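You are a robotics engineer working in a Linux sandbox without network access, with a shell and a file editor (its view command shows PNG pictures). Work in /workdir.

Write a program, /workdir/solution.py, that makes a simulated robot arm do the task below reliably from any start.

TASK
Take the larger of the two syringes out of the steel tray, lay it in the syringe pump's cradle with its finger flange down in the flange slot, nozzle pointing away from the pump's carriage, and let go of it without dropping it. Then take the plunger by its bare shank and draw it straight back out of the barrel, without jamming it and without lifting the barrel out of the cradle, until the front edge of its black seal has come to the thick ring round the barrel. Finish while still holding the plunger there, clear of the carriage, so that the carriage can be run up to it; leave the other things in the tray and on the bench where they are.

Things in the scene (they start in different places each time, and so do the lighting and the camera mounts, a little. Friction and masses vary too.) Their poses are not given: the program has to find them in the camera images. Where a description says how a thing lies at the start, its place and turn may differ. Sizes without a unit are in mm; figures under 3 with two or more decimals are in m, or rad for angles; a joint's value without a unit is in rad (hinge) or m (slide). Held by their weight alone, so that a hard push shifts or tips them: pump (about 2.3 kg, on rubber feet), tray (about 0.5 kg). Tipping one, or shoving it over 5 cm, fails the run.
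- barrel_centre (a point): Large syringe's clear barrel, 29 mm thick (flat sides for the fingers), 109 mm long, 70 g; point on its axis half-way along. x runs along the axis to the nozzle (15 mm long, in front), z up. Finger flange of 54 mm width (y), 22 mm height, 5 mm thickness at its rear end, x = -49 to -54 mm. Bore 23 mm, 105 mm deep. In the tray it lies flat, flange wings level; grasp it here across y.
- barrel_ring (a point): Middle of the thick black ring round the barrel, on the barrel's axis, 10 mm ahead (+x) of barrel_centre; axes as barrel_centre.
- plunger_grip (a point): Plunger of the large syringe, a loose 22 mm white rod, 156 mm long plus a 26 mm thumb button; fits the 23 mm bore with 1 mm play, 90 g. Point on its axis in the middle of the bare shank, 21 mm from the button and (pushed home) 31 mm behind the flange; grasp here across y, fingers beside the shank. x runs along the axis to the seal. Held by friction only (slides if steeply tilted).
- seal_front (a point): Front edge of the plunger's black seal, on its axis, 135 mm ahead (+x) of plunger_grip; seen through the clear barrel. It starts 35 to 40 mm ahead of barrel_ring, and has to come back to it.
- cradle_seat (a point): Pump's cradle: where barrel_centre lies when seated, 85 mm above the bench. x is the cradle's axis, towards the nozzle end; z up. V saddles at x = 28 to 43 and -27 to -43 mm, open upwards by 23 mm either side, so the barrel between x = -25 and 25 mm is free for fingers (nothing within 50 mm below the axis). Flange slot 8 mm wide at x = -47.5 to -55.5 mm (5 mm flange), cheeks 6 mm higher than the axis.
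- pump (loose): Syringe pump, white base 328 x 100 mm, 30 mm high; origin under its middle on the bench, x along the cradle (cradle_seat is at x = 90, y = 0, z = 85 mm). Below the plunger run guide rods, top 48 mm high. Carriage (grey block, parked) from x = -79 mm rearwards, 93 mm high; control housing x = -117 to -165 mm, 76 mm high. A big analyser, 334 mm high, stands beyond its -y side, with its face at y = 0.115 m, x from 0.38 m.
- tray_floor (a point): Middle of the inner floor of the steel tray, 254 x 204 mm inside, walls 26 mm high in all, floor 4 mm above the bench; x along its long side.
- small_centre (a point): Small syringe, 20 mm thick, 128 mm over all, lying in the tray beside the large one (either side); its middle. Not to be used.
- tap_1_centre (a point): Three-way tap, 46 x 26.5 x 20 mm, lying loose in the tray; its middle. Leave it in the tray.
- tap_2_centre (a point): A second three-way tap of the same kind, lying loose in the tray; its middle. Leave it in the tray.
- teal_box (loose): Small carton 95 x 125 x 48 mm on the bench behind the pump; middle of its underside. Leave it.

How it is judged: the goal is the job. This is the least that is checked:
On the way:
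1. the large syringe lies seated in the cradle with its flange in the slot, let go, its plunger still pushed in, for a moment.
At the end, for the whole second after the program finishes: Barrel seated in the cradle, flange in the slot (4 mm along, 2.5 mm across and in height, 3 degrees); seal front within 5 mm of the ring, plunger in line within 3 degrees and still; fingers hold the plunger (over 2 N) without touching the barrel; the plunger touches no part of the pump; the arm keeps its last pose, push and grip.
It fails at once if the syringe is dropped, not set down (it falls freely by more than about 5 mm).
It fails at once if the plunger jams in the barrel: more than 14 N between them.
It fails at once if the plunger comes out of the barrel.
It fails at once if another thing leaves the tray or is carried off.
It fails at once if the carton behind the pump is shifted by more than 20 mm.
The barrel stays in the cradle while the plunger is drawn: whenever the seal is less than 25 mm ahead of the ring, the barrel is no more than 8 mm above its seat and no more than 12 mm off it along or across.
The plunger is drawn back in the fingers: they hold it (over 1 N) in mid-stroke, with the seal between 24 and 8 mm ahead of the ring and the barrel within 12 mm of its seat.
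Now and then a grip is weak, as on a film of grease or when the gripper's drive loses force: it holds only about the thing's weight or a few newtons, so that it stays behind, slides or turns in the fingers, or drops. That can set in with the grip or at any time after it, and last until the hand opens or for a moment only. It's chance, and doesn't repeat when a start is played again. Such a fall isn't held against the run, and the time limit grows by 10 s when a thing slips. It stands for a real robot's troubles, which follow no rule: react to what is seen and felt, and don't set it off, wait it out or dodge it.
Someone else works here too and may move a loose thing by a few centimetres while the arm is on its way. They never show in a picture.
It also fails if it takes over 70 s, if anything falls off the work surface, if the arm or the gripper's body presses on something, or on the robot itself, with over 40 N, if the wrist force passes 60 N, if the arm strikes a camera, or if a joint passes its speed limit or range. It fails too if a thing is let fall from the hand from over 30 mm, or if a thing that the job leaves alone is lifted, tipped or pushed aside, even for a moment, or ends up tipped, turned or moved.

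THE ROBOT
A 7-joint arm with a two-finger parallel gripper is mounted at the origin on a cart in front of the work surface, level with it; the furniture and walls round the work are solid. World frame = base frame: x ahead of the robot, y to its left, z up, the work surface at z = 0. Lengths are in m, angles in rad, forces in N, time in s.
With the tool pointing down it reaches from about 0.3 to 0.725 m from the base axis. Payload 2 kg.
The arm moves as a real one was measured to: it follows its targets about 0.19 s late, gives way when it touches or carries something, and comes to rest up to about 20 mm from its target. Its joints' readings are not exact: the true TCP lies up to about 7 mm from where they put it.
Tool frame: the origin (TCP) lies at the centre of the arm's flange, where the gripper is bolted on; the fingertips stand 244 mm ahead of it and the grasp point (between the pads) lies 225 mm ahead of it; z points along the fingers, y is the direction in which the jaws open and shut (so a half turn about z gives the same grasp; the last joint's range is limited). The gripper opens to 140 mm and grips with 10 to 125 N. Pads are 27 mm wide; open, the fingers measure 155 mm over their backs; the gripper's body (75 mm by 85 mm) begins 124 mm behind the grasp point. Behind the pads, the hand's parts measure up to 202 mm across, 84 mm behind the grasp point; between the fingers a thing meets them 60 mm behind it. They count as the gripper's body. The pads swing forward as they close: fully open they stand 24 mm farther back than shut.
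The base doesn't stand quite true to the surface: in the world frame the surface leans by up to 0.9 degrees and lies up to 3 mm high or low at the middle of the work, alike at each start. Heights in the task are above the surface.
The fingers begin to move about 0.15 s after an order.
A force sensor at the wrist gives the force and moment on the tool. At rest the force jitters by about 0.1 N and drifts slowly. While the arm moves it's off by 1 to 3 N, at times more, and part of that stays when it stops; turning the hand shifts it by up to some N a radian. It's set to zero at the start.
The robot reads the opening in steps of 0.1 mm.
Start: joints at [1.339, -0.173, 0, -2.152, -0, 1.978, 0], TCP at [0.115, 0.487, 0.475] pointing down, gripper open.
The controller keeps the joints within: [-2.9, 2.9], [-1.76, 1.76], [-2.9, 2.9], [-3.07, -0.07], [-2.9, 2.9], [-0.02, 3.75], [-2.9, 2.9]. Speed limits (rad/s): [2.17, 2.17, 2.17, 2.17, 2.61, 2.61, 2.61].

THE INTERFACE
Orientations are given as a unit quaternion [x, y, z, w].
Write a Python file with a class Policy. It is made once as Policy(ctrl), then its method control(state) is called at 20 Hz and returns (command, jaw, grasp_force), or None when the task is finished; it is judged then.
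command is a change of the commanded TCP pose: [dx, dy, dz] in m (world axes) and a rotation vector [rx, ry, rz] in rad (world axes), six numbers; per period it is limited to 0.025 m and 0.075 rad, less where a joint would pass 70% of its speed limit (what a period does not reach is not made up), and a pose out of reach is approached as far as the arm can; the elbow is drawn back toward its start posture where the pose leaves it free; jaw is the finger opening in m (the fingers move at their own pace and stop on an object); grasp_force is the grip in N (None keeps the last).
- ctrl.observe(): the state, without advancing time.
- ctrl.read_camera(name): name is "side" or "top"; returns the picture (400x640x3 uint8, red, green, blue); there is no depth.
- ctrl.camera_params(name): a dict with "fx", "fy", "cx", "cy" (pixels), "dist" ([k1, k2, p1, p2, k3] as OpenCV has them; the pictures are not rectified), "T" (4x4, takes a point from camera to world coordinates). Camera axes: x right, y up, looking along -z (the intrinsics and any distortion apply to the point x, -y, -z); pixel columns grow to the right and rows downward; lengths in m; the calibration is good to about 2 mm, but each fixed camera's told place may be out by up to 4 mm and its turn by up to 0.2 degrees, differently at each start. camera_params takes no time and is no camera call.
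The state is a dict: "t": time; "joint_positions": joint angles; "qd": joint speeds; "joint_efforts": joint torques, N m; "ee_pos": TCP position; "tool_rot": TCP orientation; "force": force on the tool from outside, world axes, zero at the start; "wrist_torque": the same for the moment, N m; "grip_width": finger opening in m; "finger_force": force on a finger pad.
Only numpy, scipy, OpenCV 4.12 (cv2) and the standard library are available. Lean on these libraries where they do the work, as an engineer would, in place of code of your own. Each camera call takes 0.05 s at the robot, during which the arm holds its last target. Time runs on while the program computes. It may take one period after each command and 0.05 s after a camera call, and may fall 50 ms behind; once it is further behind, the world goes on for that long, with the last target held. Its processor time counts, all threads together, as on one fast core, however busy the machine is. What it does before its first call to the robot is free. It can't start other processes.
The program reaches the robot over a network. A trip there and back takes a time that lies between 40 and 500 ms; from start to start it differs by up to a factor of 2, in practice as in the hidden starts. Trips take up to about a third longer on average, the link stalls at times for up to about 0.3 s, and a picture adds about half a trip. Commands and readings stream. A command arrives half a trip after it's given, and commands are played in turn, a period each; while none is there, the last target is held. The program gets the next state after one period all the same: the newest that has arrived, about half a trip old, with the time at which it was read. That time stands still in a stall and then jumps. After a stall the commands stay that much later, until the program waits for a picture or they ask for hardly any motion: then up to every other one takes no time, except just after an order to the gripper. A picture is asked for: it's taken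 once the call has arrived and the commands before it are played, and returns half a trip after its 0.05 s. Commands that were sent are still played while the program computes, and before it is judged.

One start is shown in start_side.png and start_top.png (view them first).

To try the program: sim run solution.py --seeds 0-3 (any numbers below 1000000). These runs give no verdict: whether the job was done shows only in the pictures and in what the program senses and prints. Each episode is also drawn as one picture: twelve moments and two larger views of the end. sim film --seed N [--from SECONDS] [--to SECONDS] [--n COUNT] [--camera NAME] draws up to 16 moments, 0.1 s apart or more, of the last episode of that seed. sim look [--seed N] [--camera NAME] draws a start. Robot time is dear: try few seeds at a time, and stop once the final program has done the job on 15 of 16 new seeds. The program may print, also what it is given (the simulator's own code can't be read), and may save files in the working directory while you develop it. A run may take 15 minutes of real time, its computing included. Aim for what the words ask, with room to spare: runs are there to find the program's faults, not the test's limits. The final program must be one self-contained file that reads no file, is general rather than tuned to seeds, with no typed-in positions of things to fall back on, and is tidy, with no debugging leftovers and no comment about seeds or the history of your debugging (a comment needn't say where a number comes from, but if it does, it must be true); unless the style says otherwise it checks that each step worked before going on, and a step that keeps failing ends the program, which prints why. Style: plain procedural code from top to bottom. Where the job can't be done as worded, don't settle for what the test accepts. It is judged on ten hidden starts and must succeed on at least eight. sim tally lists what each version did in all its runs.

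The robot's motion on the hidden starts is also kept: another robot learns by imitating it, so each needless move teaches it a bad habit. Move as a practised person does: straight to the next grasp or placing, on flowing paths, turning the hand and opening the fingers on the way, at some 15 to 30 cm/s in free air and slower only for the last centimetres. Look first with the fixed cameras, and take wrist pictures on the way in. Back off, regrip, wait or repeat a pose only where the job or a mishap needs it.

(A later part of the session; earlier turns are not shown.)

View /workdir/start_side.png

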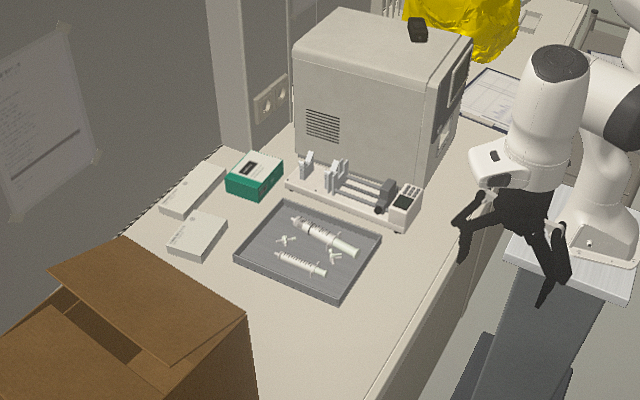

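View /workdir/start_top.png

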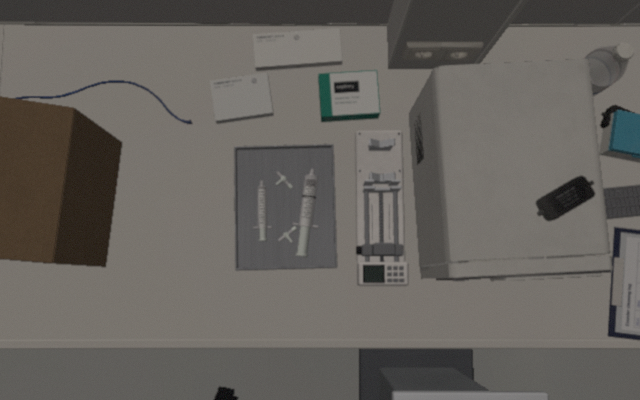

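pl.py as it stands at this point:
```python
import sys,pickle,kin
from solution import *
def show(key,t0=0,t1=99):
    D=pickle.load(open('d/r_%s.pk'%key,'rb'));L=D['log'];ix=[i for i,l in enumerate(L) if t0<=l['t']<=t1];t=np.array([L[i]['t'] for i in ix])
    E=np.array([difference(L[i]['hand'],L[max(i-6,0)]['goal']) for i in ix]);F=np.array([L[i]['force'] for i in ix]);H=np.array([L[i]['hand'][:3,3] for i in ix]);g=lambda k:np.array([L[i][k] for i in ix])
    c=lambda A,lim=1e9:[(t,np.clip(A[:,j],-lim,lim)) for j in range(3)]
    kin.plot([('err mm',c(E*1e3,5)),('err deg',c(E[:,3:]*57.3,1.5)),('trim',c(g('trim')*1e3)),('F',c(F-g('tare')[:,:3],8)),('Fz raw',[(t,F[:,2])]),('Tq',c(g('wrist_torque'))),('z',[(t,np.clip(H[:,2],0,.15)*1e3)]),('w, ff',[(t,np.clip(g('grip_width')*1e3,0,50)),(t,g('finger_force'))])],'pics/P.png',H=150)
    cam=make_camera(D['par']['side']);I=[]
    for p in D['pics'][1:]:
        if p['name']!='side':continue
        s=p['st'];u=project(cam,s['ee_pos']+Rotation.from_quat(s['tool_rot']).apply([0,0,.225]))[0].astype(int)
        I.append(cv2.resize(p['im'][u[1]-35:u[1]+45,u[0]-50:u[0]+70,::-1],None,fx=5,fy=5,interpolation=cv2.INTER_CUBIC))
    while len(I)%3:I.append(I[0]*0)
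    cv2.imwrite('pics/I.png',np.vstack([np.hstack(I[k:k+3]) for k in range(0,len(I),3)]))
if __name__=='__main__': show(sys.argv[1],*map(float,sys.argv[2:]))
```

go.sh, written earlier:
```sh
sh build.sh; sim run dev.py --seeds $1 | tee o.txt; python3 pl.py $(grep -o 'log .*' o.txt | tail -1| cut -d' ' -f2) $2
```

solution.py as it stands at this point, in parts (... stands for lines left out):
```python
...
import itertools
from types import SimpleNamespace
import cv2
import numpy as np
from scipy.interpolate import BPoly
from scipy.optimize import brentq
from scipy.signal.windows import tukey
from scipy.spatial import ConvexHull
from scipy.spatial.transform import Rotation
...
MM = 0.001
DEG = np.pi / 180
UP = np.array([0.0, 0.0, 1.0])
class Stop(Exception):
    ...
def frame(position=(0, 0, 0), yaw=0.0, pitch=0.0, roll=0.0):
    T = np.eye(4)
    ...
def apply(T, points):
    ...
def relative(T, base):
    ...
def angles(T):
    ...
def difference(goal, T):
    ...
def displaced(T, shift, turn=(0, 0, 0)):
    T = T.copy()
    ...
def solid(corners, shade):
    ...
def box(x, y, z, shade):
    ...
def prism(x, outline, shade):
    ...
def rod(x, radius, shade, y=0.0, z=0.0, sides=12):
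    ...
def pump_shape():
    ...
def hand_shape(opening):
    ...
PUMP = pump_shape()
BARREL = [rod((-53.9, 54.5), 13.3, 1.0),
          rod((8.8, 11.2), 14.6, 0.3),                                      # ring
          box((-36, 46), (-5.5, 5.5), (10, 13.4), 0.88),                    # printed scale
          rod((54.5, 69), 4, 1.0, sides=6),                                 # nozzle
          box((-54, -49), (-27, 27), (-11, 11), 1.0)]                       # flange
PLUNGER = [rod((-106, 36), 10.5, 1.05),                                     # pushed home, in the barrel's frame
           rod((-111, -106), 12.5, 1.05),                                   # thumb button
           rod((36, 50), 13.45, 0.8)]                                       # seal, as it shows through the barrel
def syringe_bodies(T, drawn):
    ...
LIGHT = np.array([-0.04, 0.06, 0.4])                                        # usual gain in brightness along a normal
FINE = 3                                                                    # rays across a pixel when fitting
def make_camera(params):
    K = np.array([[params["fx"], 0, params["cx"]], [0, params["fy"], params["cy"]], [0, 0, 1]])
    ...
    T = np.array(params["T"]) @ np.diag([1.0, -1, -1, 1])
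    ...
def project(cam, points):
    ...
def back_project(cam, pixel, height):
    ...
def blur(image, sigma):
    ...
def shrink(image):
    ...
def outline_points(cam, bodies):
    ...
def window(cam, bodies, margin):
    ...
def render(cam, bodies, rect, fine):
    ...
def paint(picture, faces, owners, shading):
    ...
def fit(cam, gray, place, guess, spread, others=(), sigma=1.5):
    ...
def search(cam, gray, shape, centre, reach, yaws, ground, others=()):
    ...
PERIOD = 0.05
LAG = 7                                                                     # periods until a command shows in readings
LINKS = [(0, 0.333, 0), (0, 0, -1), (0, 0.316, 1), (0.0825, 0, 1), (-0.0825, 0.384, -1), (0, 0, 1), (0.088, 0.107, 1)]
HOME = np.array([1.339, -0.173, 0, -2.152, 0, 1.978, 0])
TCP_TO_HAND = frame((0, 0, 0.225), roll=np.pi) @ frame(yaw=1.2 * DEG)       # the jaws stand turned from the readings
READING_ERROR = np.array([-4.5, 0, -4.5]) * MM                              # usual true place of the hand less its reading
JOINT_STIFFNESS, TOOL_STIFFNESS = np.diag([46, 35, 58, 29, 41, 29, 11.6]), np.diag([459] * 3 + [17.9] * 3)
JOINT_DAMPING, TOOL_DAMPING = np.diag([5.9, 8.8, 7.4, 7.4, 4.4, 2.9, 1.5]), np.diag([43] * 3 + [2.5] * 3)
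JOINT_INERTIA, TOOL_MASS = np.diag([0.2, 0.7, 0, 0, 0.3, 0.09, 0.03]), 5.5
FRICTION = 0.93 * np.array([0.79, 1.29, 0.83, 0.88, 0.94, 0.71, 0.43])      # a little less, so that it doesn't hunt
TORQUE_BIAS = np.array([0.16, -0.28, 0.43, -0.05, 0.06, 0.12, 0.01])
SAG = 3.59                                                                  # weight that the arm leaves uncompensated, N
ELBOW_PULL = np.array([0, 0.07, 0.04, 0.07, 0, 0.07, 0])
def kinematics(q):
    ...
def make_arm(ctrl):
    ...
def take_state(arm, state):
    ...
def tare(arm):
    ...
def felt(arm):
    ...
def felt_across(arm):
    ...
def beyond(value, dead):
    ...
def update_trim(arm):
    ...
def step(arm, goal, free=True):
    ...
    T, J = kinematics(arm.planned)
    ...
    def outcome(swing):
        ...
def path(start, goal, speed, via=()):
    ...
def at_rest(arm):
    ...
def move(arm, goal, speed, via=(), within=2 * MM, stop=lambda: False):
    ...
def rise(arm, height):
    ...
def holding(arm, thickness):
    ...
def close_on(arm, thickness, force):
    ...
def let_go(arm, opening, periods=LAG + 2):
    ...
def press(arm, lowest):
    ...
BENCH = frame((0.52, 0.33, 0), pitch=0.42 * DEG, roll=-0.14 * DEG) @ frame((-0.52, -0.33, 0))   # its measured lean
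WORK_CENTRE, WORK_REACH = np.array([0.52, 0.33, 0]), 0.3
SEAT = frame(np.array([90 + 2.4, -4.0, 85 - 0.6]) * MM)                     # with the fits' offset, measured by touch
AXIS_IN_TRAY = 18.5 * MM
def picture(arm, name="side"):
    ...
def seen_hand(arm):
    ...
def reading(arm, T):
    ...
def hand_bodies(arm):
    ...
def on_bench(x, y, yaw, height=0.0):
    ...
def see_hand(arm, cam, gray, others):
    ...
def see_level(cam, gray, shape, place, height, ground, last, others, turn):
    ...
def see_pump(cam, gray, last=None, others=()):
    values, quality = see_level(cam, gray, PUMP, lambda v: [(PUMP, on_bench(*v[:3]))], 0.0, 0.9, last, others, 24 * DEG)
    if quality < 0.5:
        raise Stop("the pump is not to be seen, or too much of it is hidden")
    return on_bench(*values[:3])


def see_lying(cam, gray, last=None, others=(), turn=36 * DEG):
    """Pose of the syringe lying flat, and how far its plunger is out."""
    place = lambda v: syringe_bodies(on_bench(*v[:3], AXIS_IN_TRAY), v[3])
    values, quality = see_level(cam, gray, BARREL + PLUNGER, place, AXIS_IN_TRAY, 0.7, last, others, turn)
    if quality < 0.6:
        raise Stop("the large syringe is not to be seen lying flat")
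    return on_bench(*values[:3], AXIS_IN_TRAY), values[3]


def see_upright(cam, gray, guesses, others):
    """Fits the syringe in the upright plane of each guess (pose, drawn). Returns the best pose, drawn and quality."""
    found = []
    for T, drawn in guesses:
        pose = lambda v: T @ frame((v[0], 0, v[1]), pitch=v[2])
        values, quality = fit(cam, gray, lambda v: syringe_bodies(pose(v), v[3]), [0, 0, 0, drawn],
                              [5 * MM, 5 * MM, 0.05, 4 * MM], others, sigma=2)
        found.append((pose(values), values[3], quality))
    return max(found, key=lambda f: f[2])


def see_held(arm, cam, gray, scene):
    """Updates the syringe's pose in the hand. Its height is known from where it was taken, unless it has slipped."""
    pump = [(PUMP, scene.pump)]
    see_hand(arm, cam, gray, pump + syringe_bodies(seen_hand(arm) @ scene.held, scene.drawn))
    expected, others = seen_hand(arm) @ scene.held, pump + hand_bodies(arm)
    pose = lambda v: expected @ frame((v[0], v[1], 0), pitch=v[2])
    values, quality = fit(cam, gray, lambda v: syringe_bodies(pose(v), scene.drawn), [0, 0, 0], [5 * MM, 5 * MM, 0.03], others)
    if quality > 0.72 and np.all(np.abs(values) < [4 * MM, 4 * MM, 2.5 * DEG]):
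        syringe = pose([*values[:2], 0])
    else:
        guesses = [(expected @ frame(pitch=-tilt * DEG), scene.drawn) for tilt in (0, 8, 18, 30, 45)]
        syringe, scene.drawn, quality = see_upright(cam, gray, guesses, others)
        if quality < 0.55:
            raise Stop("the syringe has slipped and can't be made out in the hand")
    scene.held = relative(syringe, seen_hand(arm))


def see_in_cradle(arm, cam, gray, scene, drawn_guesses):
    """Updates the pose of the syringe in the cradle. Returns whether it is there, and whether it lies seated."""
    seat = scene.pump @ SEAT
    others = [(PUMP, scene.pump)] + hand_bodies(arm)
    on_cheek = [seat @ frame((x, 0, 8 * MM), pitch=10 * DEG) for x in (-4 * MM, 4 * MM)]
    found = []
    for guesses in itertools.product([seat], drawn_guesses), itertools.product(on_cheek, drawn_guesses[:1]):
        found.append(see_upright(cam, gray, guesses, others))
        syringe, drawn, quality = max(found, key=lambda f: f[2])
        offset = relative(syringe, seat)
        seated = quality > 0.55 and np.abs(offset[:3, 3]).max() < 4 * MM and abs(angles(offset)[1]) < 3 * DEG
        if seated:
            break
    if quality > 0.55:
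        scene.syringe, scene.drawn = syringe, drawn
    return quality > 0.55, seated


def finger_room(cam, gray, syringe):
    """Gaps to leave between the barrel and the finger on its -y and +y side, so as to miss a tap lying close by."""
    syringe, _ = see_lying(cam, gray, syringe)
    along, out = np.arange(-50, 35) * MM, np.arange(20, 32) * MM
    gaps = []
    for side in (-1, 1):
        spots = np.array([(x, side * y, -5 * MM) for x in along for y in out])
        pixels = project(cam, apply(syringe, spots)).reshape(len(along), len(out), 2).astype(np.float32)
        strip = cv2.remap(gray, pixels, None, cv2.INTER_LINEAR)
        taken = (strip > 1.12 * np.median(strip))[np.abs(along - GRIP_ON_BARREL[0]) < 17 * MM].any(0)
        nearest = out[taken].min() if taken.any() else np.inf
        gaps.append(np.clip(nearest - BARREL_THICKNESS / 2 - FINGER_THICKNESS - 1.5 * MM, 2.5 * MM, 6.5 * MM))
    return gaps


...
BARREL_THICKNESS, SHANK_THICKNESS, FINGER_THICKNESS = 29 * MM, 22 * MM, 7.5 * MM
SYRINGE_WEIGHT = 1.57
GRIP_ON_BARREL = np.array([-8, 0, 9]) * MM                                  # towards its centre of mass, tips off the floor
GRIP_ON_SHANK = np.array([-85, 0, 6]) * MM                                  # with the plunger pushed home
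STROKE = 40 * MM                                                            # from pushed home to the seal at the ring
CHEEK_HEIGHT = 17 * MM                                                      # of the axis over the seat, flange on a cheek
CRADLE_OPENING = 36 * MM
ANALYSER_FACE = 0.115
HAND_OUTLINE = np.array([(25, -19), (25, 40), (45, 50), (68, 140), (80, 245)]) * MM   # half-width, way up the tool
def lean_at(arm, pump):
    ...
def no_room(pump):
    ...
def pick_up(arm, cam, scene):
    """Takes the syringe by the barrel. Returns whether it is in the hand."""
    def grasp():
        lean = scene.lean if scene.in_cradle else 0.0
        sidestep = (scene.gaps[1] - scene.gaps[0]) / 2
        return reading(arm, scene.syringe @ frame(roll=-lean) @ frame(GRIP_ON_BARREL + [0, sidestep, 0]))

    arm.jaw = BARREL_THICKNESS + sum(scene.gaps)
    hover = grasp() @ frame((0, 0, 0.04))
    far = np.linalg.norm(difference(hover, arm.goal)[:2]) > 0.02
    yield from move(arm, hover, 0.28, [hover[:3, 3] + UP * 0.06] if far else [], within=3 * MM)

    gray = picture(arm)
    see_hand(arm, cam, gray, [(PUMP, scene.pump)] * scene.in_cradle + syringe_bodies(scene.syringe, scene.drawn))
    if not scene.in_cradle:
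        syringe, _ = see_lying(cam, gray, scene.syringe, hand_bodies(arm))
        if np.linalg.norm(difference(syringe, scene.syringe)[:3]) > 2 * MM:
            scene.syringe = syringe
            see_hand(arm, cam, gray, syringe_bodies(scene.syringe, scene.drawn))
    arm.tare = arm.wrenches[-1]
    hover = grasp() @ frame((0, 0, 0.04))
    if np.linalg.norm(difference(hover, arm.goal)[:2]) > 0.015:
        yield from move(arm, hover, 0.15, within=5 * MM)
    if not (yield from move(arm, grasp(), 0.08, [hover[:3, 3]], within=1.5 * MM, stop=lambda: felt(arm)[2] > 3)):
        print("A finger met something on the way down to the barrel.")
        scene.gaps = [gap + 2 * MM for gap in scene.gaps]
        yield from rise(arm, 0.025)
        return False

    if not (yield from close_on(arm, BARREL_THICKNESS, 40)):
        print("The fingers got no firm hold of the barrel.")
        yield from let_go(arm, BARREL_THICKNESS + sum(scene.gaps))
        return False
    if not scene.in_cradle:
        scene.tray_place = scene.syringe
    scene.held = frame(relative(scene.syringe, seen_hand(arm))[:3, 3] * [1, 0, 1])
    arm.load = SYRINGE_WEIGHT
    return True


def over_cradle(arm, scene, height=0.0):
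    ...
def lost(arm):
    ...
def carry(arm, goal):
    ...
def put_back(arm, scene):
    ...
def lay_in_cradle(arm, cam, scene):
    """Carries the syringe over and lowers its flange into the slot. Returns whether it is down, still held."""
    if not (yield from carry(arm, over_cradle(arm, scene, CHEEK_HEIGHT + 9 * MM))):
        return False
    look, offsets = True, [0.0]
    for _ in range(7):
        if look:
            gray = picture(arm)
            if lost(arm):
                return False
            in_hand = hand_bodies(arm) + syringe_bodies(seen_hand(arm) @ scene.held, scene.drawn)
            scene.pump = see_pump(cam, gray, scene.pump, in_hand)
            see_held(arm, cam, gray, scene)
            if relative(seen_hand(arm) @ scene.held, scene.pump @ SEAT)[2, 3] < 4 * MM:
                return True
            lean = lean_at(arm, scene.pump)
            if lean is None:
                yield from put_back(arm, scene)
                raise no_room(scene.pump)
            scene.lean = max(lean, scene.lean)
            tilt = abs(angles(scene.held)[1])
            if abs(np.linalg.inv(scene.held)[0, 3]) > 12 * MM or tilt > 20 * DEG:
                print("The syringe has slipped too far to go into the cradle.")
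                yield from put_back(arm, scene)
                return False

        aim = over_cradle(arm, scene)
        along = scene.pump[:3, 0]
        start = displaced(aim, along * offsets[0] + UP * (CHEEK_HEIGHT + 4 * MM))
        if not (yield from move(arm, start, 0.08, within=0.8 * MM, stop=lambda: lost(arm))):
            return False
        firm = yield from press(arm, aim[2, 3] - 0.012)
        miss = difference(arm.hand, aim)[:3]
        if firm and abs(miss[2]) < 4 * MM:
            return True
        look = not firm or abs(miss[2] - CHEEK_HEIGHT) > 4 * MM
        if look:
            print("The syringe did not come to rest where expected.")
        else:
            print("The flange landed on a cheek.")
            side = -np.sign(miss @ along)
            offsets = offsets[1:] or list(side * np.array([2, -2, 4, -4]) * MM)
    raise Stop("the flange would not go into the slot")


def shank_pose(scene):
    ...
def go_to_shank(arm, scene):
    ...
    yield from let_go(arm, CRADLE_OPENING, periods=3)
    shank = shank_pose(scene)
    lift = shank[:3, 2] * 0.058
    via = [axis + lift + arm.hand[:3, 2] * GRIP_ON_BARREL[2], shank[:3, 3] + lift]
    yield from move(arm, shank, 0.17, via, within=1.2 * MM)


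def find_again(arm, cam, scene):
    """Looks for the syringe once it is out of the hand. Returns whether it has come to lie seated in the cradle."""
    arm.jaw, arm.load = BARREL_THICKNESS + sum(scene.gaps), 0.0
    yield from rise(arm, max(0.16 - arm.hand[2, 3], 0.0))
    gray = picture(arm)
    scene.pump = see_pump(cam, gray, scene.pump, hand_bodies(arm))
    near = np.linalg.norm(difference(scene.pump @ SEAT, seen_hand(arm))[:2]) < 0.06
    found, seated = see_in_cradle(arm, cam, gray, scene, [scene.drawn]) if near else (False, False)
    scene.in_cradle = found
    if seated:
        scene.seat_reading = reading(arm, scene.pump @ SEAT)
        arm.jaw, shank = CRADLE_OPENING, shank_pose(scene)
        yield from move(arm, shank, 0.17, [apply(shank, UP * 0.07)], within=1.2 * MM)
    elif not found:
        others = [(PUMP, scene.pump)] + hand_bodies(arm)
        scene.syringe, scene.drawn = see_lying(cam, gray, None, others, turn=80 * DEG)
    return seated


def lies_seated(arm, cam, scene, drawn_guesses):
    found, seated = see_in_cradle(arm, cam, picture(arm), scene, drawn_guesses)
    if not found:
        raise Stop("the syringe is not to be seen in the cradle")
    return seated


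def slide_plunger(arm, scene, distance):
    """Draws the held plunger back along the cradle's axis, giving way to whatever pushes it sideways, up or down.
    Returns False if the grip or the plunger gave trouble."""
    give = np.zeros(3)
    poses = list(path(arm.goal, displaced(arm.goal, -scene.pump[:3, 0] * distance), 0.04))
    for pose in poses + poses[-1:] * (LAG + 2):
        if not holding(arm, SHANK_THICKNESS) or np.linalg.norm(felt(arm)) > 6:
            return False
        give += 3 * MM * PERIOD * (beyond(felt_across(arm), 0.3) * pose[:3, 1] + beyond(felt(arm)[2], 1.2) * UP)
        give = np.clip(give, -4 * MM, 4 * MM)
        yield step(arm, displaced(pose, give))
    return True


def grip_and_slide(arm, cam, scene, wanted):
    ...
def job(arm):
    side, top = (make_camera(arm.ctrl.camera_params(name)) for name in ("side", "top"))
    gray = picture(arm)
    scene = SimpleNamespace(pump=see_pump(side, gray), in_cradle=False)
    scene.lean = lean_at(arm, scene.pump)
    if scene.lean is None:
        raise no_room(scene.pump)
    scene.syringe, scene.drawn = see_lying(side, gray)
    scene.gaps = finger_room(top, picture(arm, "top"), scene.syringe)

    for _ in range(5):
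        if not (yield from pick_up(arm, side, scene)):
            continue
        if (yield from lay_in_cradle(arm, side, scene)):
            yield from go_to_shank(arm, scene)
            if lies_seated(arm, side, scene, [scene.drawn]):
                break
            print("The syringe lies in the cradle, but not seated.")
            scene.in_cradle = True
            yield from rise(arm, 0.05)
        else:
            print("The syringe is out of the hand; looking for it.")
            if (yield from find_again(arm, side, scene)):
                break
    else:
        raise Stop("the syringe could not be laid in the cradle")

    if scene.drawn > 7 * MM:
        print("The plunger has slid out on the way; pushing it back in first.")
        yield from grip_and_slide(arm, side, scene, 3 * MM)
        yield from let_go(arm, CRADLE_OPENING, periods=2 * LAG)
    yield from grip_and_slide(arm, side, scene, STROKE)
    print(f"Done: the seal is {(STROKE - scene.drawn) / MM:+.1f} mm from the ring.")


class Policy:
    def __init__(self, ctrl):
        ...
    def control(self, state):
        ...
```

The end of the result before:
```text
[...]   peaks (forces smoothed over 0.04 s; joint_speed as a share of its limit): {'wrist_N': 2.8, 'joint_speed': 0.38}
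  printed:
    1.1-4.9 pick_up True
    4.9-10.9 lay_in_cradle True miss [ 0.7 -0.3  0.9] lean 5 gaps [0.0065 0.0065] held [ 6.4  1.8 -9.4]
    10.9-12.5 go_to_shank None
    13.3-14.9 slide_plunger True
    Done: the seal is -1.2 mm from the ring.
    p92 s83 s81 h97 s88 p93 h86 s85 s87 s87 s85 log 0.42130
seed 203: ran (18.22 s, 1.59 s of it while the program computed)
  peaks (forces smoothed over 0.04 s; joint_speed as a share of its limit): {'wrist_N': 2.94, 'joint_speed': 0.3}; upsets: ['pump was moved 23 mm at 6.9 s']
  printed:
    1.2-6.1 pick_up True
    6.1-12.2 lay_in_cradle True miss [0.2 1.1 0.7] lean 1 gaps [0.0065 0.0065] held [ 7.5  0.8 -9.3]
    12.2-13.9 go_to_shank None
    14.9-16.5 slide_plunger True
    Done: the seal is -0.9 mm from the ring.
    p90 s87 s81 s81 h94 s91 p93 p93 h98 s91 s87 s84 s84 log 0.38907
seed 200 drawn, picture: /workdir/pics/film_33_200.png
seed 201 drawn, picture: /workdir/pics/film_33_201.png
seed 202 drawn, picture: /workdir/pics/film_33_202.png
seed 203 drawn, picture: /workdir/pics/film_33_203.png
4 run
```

```bash
cd /workdir && python3 pl.py 0.38746 4 13; sim film --seed 201 --from 5.0 --to 8 --n 12
```

View /workdir/pics/P.png

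View /workdir/pics/film_33_201.png

```text
picture: /workdir/pics/part_1_201.png
```

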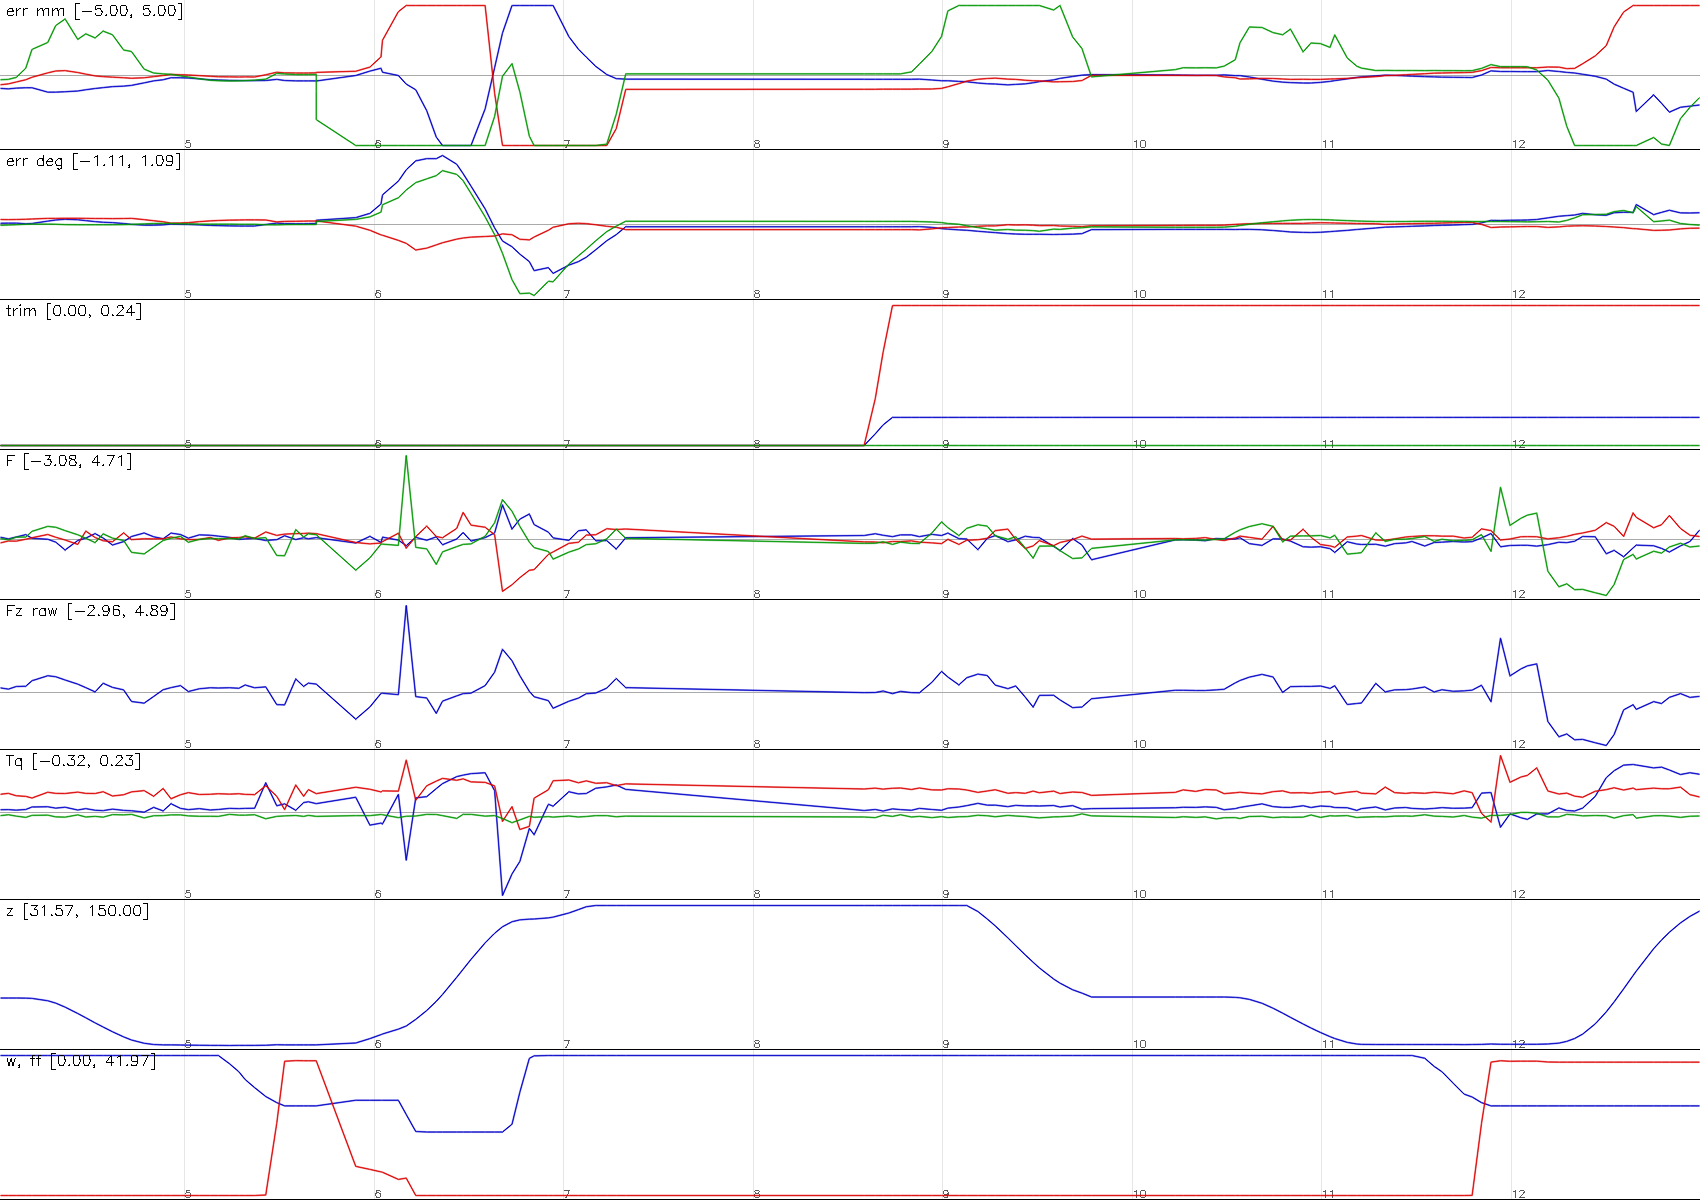

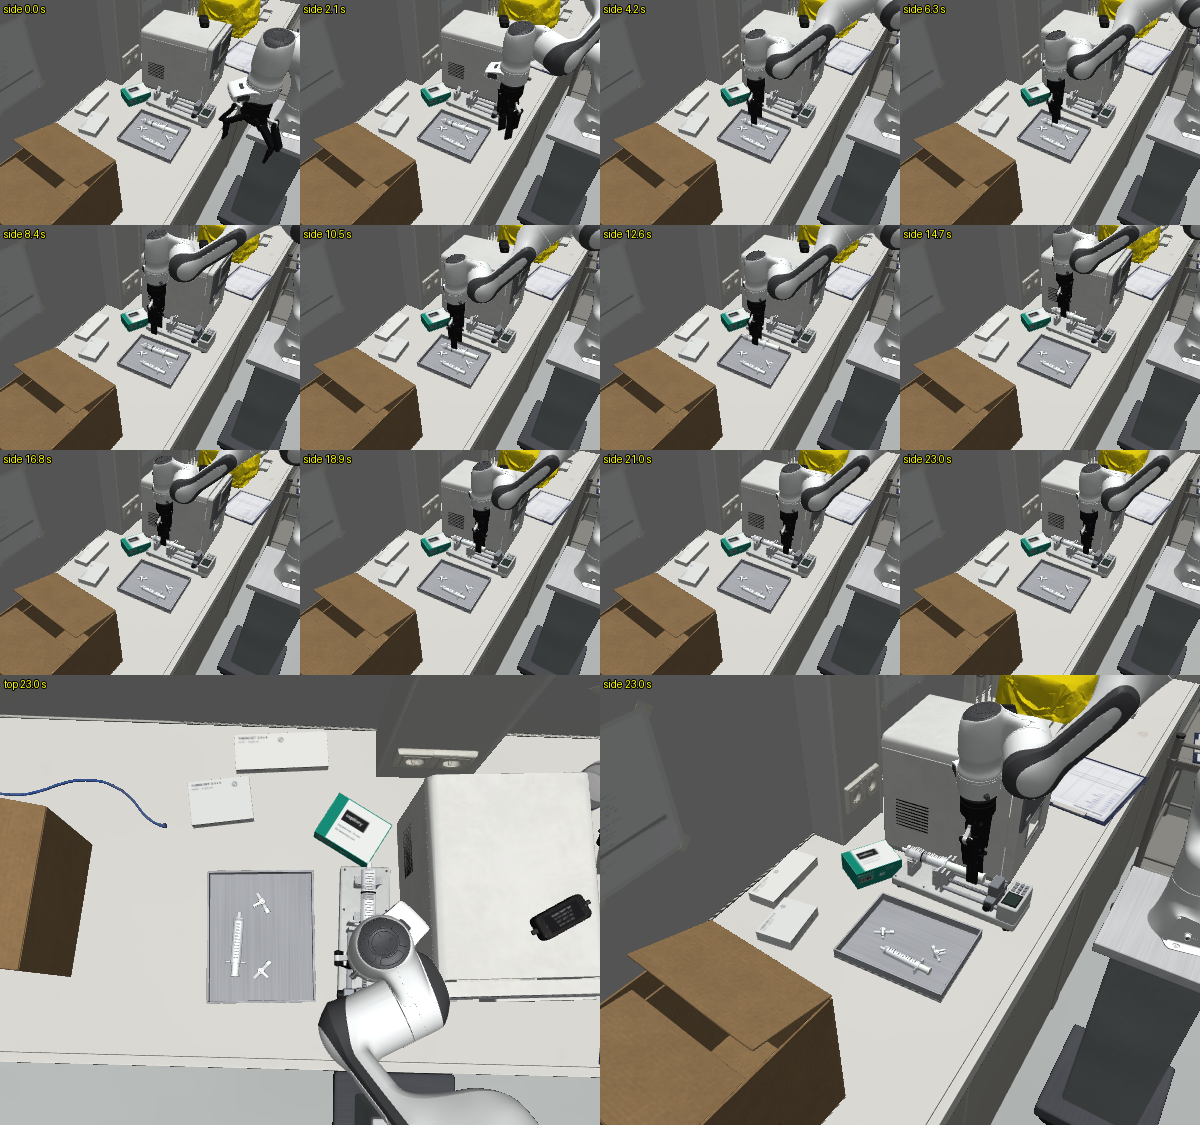

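```bash
cd /workdir && cat > x.py <<'E'

_step = step; _S = dict(n=0, done=False, y0=None)
def step(arm, goal, free=True):
    c, jaw, grip = _step(arm, goal, free)
    if arm.load and _S['y0'] is None: _S['y0'] = goal[:3, 3].copy()
    if arm.load and not _S['done'] and WHEN(arm, goal, _S['y0']): _S['done'] = True; _S['n'] = 5; print('emulated drop at', arm.state['t'], goal[:3, 3].round(3))
    if _S['n']: _S['n'] -= 1; jaw = 0.034
    return c, jaw, grip
E
cp x.py x0.py
(cat x0.py; echo "WHEN=lambda a,g,p: p[1]-g[1,3]>0.06 and g[2,3]<0.112 and a.history[0][0][2,3]>g[2,3]") > x.py; X=x.py sh go.sh 202 0
(cat x0.py; echo "WHEN=lambda a,g,p: p[1]-g[1,3]>0.02") > x.py; X=x.py sh go.sh 200 0
(cat x0.py; echo "WHEN=lambda a,g,p: p[1]-g[1,3]>0.10") > x.py; X=x.py sh go.sh 203 0
```

```text
seed 202: ran (22.71 s, 2.24 s of it while the program computed)
  peaks (forces smoothed over 0.04 s; joint_speed as a share of its limit): {'wrist_N': 4.58, 'joint_speed': 0.39}
  printed:
    1.0-4.8 pick_up True
    4.8-5.3 lay_in_cradle False
    The syringe is out of the hand; looking for it.
    5.3-6.6 find_again False
    6.6-10.3 pick_up True
    emulated drop at 14.7833 [0.686 0.179 0.112]
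    The syringe did not come to rest where expected.
    10.3-15.8 lay_in_cradle True miss [-2.2  4.2  3.9] lean 5 gaps [0.0065 0.0065] held [  5.4   1.8 -18.6]
    15.8-18.6 go_to_shank None
    19.4-21.1 slide_plunger True
    Done: the seal is -0.3 mm from the ring.
    p92 s83 s81 h97 s88 p91 s84 h95 s89 p93 h84 s84 p90 h76 s68 s86 s91 s91 s42 s72 s89 s90 s90 log 0.42130
seed 202 drawn, picture: /workdir/pics/film_34_202.png
1 run
seed 200: ran (25.77 s, 1.56 s of it while the program computed)
  peaks (forces smoothed over 0.04 s; joint_speed as a share of its limit): {'wrist_N': 5.56, 'joint_speed': 0.28}
  printed:
    0.8-5.4 pick_up True
    emulated drop at 5.9083 [0.503 0.484 0.086]
    5.4-6.5 lay_in_cradle False
    The syringe is out of the hand; looking for it.
    6.5-7.6 find_again False
    A finger met something on the way down to the barrel.
    7.6-11.2 pick_up False
    11.2-13.6 pick_up True
    13.6-19.6 lay_in_cradle True miss [0.2 0.6 1.1] lean 4 gaps [0.0085 0.0085] held [ 8.3  0.7 -9.5]
    19.6-21.3 go_to_shank None
    22.3-24.0 slide_plunger True
    Done: the seal is -1.1 mm from the ring.
    p90 s86 s84 s85 h91 s91 p91 s82 h88 s87 h87 s86 p90 h88 s91 s90 s90 s90 log 0.41612
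seed 200 drawn, picture: /workdir/pics/film_35_200.png
1 run
seed 203: stopped at 10.42 s: the program stopped with an error, or used up its computing time (10.42 s, 1.37 s of it while the program computed)
  peaks (forces smoothed over 0.04 s; joint_speed as a share of its limit): {'wrist_N': 3.49, 'joint_speed': 0.39}; upsets: ['pump was moved 23 mm at 6.8 s']
  printed:
    Traceback (most recent call last):
      File "/workdir/dev.py", line 941, in control
        r = super().control(st)
      File "/workdir/dev.py", line 889, in control
        return next(self.steps, None)
      File "/workdir/dev.py", line 857, in job
        if not (yield from pick_up(arm, side, scene)):
                ^^^^^^^^^^^^^^^^^^^^^^^^^^^^^^^^^^^^
      File "/workdir/dev.py", line 906, in w
        t = arm.state['t']; r = yield from g(arm, *a, **k)
                                ^^^^^^^^^^^^^^^^^^^^^^^^^^
      File "/workdir/dev.py", line 668, in pick_up
        see_hand(arm, cam, gray, [(PUMP, scene.pump)] * scene.in_cradle + syringe_bodies(scene.syringe, scene.drawn))
                                 ~~~~~~~~~~~~~~~~~~~~~^~~~~~~~~~~~~~~~~
    TypeError: can't multiply sequence by non-int of type 'numpy.bool'
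    1.1-5.9 pick_up True
    emulated drop at 6.975 [0.549 0.293 0.148]
    5.9-7.6 lay_in_cradle False
    The syringe is out of the hand; looking for it.
    7.6-8.7 find_again False
    p90 s87 s81 s81 h94 s91 p92 p92 s48 s61 s59 log 0.38907
seed 203 drawn, picture: /workdir/pics/film_36_203.png
1 run
```

```bash
cd /workdir && cat > big.py <<'E'
import sys,pickle,cv2,numpy as np
I=[]
for k in sys.argv[1:]:
    k,i=k.split(':');D=pickle.load(open('d/r_%s.pk'%k,'rb'));p=D['pics'][int(i)]
    I.append(cv2.resize(p['im'][140:360,220:480,::-1],None,fx=3.3,fy=3.3,interpolation=cv2.INTER_CUBIC))
if len(I)%2:I.append(I[0]*0)
cv2.imwrite('pics/B.png',np.vstack([np.hstack(I[k:k+2]) for k in range(0,len(I),2)]))
E
python3 big.py 0.38907:3 0.41612:3 0.41612:4 0.42130:6
```

View /workdir/pics/B.png

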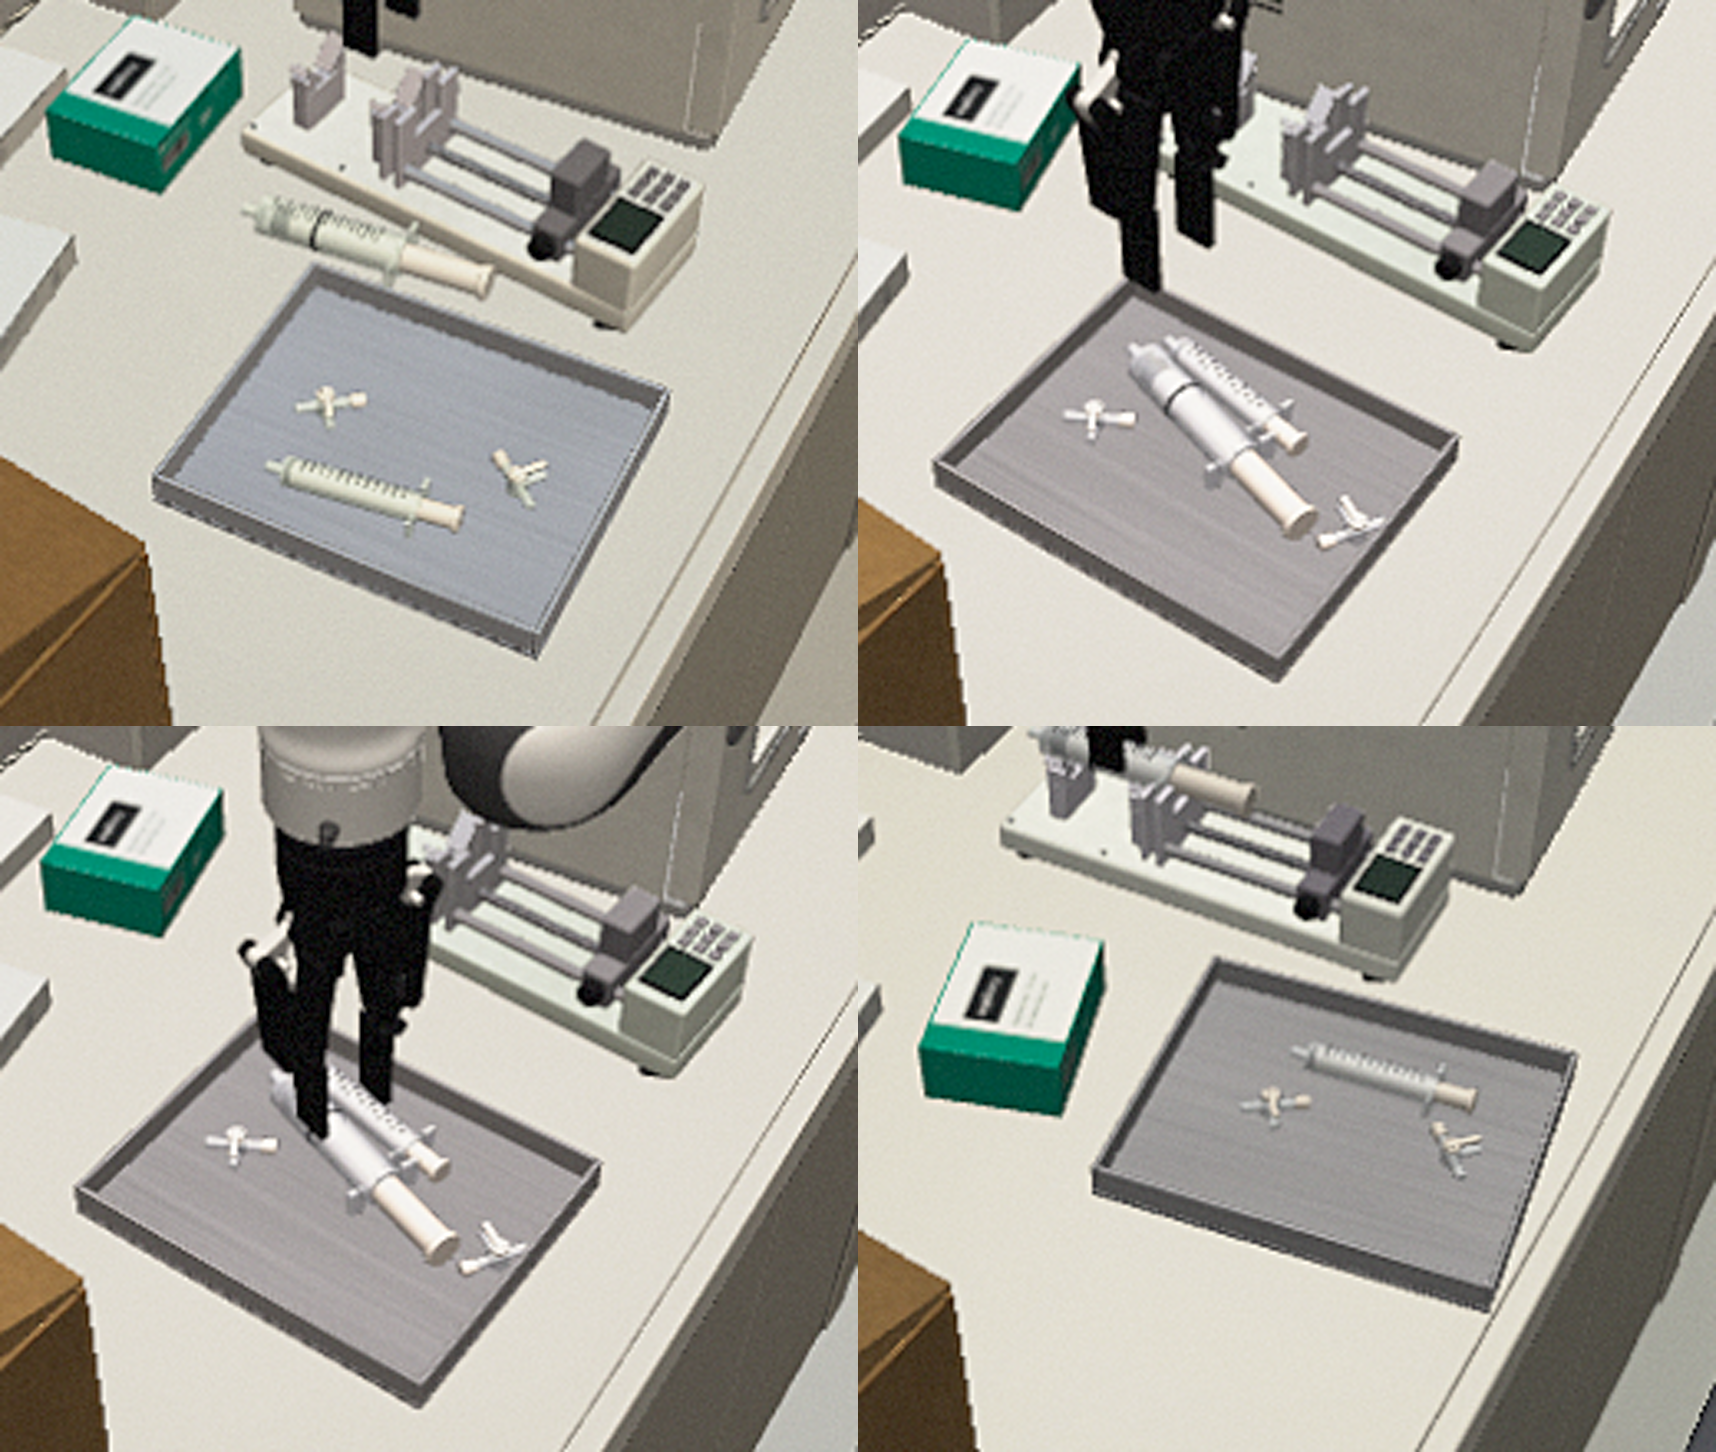

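```bash
cd /workdir && python3 - <<'E'
s=open('solution.py').read()
def rep(a,b):
    global s
    assert s.count(a)==1,a
    s=s.replace(a,b)
def cut(a,b,new):
    global s
    i=s.index(a);j=s.index(b,i);s=s[:i]+new+s[j:]
cut('def see_lying','def see_upright','''def see_lying(cam, gray, last=None, others=(), turn=36 * DEG):
    """Pose of the syringe lying flat, how far its plunger is out, and the fit's quality."""
    place = lambda v: syringe_bodies(on_bench(*v[:3], AXIS_IN_TRAY), v[3])
    values, quality = see_level(cam, gray, BARREL + PLUNGER, place, AXIS_IN_TRAY, 0.7, last, others, turn)
    return on_bench(*values[:3], AXIS_IN_TRAY), values[3], quality


def trusted(syringe, drawn, quality):
    if quality < 0.6:
        raise Stop("the large syringe is not to be seen where it should be")
    return syringe, drawn


''')
cut('def see_in_cradle','def finger_room','''def is_seated(syringe, pump):
    offset = relative(syringe, pump @ SEAT)
    return np.abs(offset[:3, 3]).max() < 4 * MM and abs(angles(offset)[1]) < 3 * DEG


def see_in_cradle(arm, cam, gray, pump, drawn_guesses):
    """Pose of the syringe in the cradle, seated or with its flange on a cheek, drawn and quality."""
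    seat, others = pump @ SEAT, [(PUMP, pump)] + hand_bodies(arm)
    found = see_upright(cam, gray, [(seat, drawn) for drawn in drawn_guesses], others)
    if found[2] > 0.75 and is_seated(found[0], pump):
        return found
    on_cheek = [(seat @ frame((x, 0, 8 * MM), pitch=10 * DEG), drawn_guesses[0]) for x in (-4 * MM, 4 * MM)]
    return see_upright(cam, gray, [found[:2]] + on_cheek, others)


''')
rep("syringe, _ = see_lying(cam, gray, syringe)","syringe, _ = trusted(*see_lying(cam, gray, syringe))")
rep("syringe, _ = see_lying(cam, gray, scene.syringe, hand_bodies(arm))","syringe, _ = trusted(*see_lying(cam, gray, scene.syringe, pump + hand_bodies(arm)))")
rep('''    gray = picture(arm)
    see_hand(arm, cam, gray, [(PUMP, scene.pump)] * scene.in_cradle + syringe_bodies(scene.syringe, scene.drawn))
''','''    gray, pump = picture(arm), [(PUMP, scene.pump)] if scene.fallen or scene.in_cradle else []
    see_hand(arm, cam, gray, pump + syringe_bodies(scene.syringe, scene.drawn))
''')
rep("scene.syringe, scene.drawn = see_lying(side, gray)","scene.syringe, scene.drawn = trusted(*see_lying(side, gray))")
rep("in_cradle=False)","in_cradle=False, fallen=False)")
rep('''Its height is known from where it was taken, unless it has slipped."""''','''Its height is known from the tray, unless it has slipped or fallen."""''')
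rep("    if quality > 0.72 and np.all(","    if not scene.fallen and quality > 0.72 and np.all(")
cut('def find_again','def slide_plunger','''def find_again(arm, cam, scene):
    """Looks for the syringe once it is out of the hand. If it lies seated, goes on to the shank and returns True."""
    arm.jaw, arm.load, scene.fallen = BARREL_THICKNESS + sum(scene.gaps), 0.0, True
    yield from rise(arm, max(0.16 - arm.hand[2, 3], 0.0))
    gray = picture(arm)
    scene.pump = see_pump(cam, gray, scene.pump, hand_bodies(arm))
    lying = see_lying(cam, gray, None, [(PUMP, scene.pump)] + hand_bodies(arm), turn=80 * DEG)
    cradled = see_in_cradle(arm, cam, gray, scene.pump, [scene.drawn]) if lying[2] < 0.8 else (None, None, 0.0)
    scene.in_cradle = cradled[2] > max(lying[2], 0.7)
    scene.syringe, scene.drawn = trusted(*(cradled if scene.in_cradle else lying))
    if not is_seated(scene.syringe, scene.pump):
        return False
    scene.seat_reading = reading(arm, scene.pump @ SEAT)
    arm.jaw, shank = CRADLE_OPENING, shank_pose(scene)
    yield from move(arm, shank, 0.17, [apply(shank, UP * 0.07)], within=1.2 * MM)
    return True


def lies_seated(arm, cam, scene, drawn_guesses):
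    scene.syringe, scene.drawn = trusted(*see_in_cradle(arm, cam, picture(arm), scene.pump, drawn_guesses))
    return is_seated(scene.syringe, scene.pump)


''')
open('solution.py','w').write(s)
E
cat > t14.py <<'E'
from solution import *
import pickle,glob,os,time
for f in sorted(glob.glob('d/r_*.pk'),key=os.path.getmtime):
    D=pickle.load(open(f,'rb'));cam=make_camera(D['par']['side']);P=[p for p in D['pics'] if p['name']=='side'];G=lambda p:p['im'].mean(2,dtype=np.float32)
    if len(P)<3: continue
    pump=see_pump(cam,G(P[0]));a=make_arm(None)
    for i,p in enumerate(P):
        if i in (0,1) : continue
        take_state(a,p['st']);pump=see_pump(cam,G(p),pump,hand_bodies(a))
        t=time.time();l=see_lying(cam,G(p),None,[(PUMP,pump)]+hand_bodies(a),80*DEG);t=time.time()-t;c=see_in_cradle(a,cam,G(p),pump,[.002,.04])
        print(f,i,'hand z %.3f w %.0f'%(a.hand[2,3],p['st']['grip_width']*1e3),'lying %.2f'%l[2],l[0][:2,3].round(3),'cradle %.2f'%c[2],is_seated(c[0],pump),'%.1fs'%t)
E
python3 t14.py; python3 pl.py 0.42130 3.5 8
```

```text
d/r_0.39458.pk 2 hand z 0.124 w 27 lying 0.61 [ 0.979 -0.036] cradle 0.45 False 0.7s
d/r_0.39458.pk 3 hand z 0.098 w 36 lying 0.61 [ 0.98  -0.041] cradle 0.75 True 0.7s
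d/r_0.39458.pk 4 hand z 0.097 w 21 lying 0.60 [ 0.979 -0.036] cradle 0.79 True 0.7s
d/r_0.38994.pk 2 hand z 0.126 w 27 lying 0.29 [0.525 0.473] cradle 0.85 False 0.7s
d/r_0.38994.pk 3 hand z 0.097 w 36 lying 0.30 [0.525 0.473] cradle 0.84 True 0.7s
d/r_0.38994.pk 4 hand z 0.097 w 21 lying 0.29 [0.526 0.473] cradle 0.85 True 0.7s
d/r_0.39803.pk 2 hand z 0.123 w 27 lying 0.73 [0.539 0.289] cradle 0.84 False 0.8s
d/r_0.39803.pk 3 hand z 0.096 w 36 lying 0.60 [ 0.972 -0.019] cradle 0.90 True 0.7s
d/r_0.39803.pk 4 hand z 0.096 w 21 lying 0.60 [ 0.972 -0.019] cradle 0.90 True 0.7s
d/r_0.40008.pk 2 hand z 0.123 w 27 lying 0.46 [0.517 0.426] cradle 0.70 False 0.8s
d/r_0.40008.pk 3 hand z 0.096 w 36 lying 0.45 [0.517 0.426] cradle 0.65 False 0.8s
d/r_0.40008.pk 4 hand z 0.097 w 21 lying 0.46 [0.517 0.426] cradle 0.82 True 0.8s
d/r_0.39939.pk 2 hand z 0.123 w 27 lying 0.64 [0.554 0.258] cradle 0.78 False 0.7s
d/r_0.39939.pk 3 hand z 0.097 w 36 lying 0.63 [0.532 0.26 ] cradle 0.84 True 0.7s
d/r_0.39939.pk 4 hand z 0.097 w 21 lying 0.64 [0.56  0.258] cradle 0.83 True 0.7s
d/r_0.38792.pk 2 hand z 0.123 w 27 lying 0.77 [0.438 0.261] cradle 0.84 False 0.8s
d/r_0.38792.pk 3 hand z 0.096 w 36 lying 0.77 [0.438 0.261] cradle 0.85 True 0.8s
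d/r_0.38792.pk 4 hand z 0.096 w 21 lying 0.77 [0.438 0.261] cradle 0.83 True 0.8s
d/r_0.38746.pk 2 hand z 0.160 w 42 lying 0.90 [0.528 0.343] cradle 0.65 False 0.7s
d/r_0.38746.pk 3 hand z 0.073 w 42 lying 0.90 [0.528 0.343] cradle 0.61 False 0.7s
d/r_0.38746.pk 4 hand z 0.124 w 27 lying 0.68 [0.502 0.275] cradle 0.89 False 0.7s
d/r_0.38746.pk 5 hand z 0.096 w 36 lying 0.68 [0.516 0.276] cradle 0.88 True 0.7s
d/r_0.38746.pk 6 hand z 0.097 w 21 lying 0.68 [0.509 0.275] cradle 0.88 True 0.7s
d/r_0.42130.pk 2 hand z 0.161 w 42 lying 0.84 [0.41  0.407] cradle 0.71 False 0.7s
d/r_0.42130.pk 3 hand z 0.073 w 42 lying 0.86 [0.41  0.407] cradle 0.68 False 0.7s
d/r_0.42130.pk 4 hand z 0.123 w 27 lying 0.77 [0.442 0.25 ] cradle 0.86 False 0.7s
d/r_0.42130.pk 5 hand z 0.111 w 25 lying 0.77 [0.445 0.252] cradle 0.91 True 0.7s
d/r_0.42130.pk 6 hand z 0.099 w 36 lying 0.78 [0.441 0.25 ] cradle 0.89 True 0.7s
d/r_0.42130.pk 7 hand z 0.099 w 21 lying 0.77 [0.442 0.25 ] cradle 0.90 True 0.9s
d/r_0.41612.pk 2 hand z 0.160 w 42 lying 0.82 [0.49  0.427] cradle 0.54 False 0.8s
d/r_0.41612.pk 3 hand z 0.073 w 42 lying 0.86 [0.49  0.427] cradle 0.70 False 0.7s
d/r_0.41612.pk 4 hand z 0.072 w 46 lying 0.89 [0.49  0.427] cradle 0.69 False 0.7s
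d/r_0.41612.pk 5 hand z 0.124 w 27 lying 0.61 [ 0.978 -0.023] cradle 0.90 False 0.7s
d/r_0.41612.pk 6 hand z 0.096 w 36 lying 0.61 [ 0.978 -0.023] cradle 0.89 True 0.7s
d/r_0.41612.pk 7 hand z 0.097 w 21 lying 0.61 [ 0.978 -0.023] cradle 0.86 True 0.8s
d/r_0.38907.pk 2 hand z 0.160 w 42 lying 0.34 [0.488 0.501] cradle 0.47 False 0.7s
d/r_0.38907.pk 3 hand z 0.145 w 42 lying 0.33 [0.488 0.5  ] cradle 0.52 False 0.7s
```

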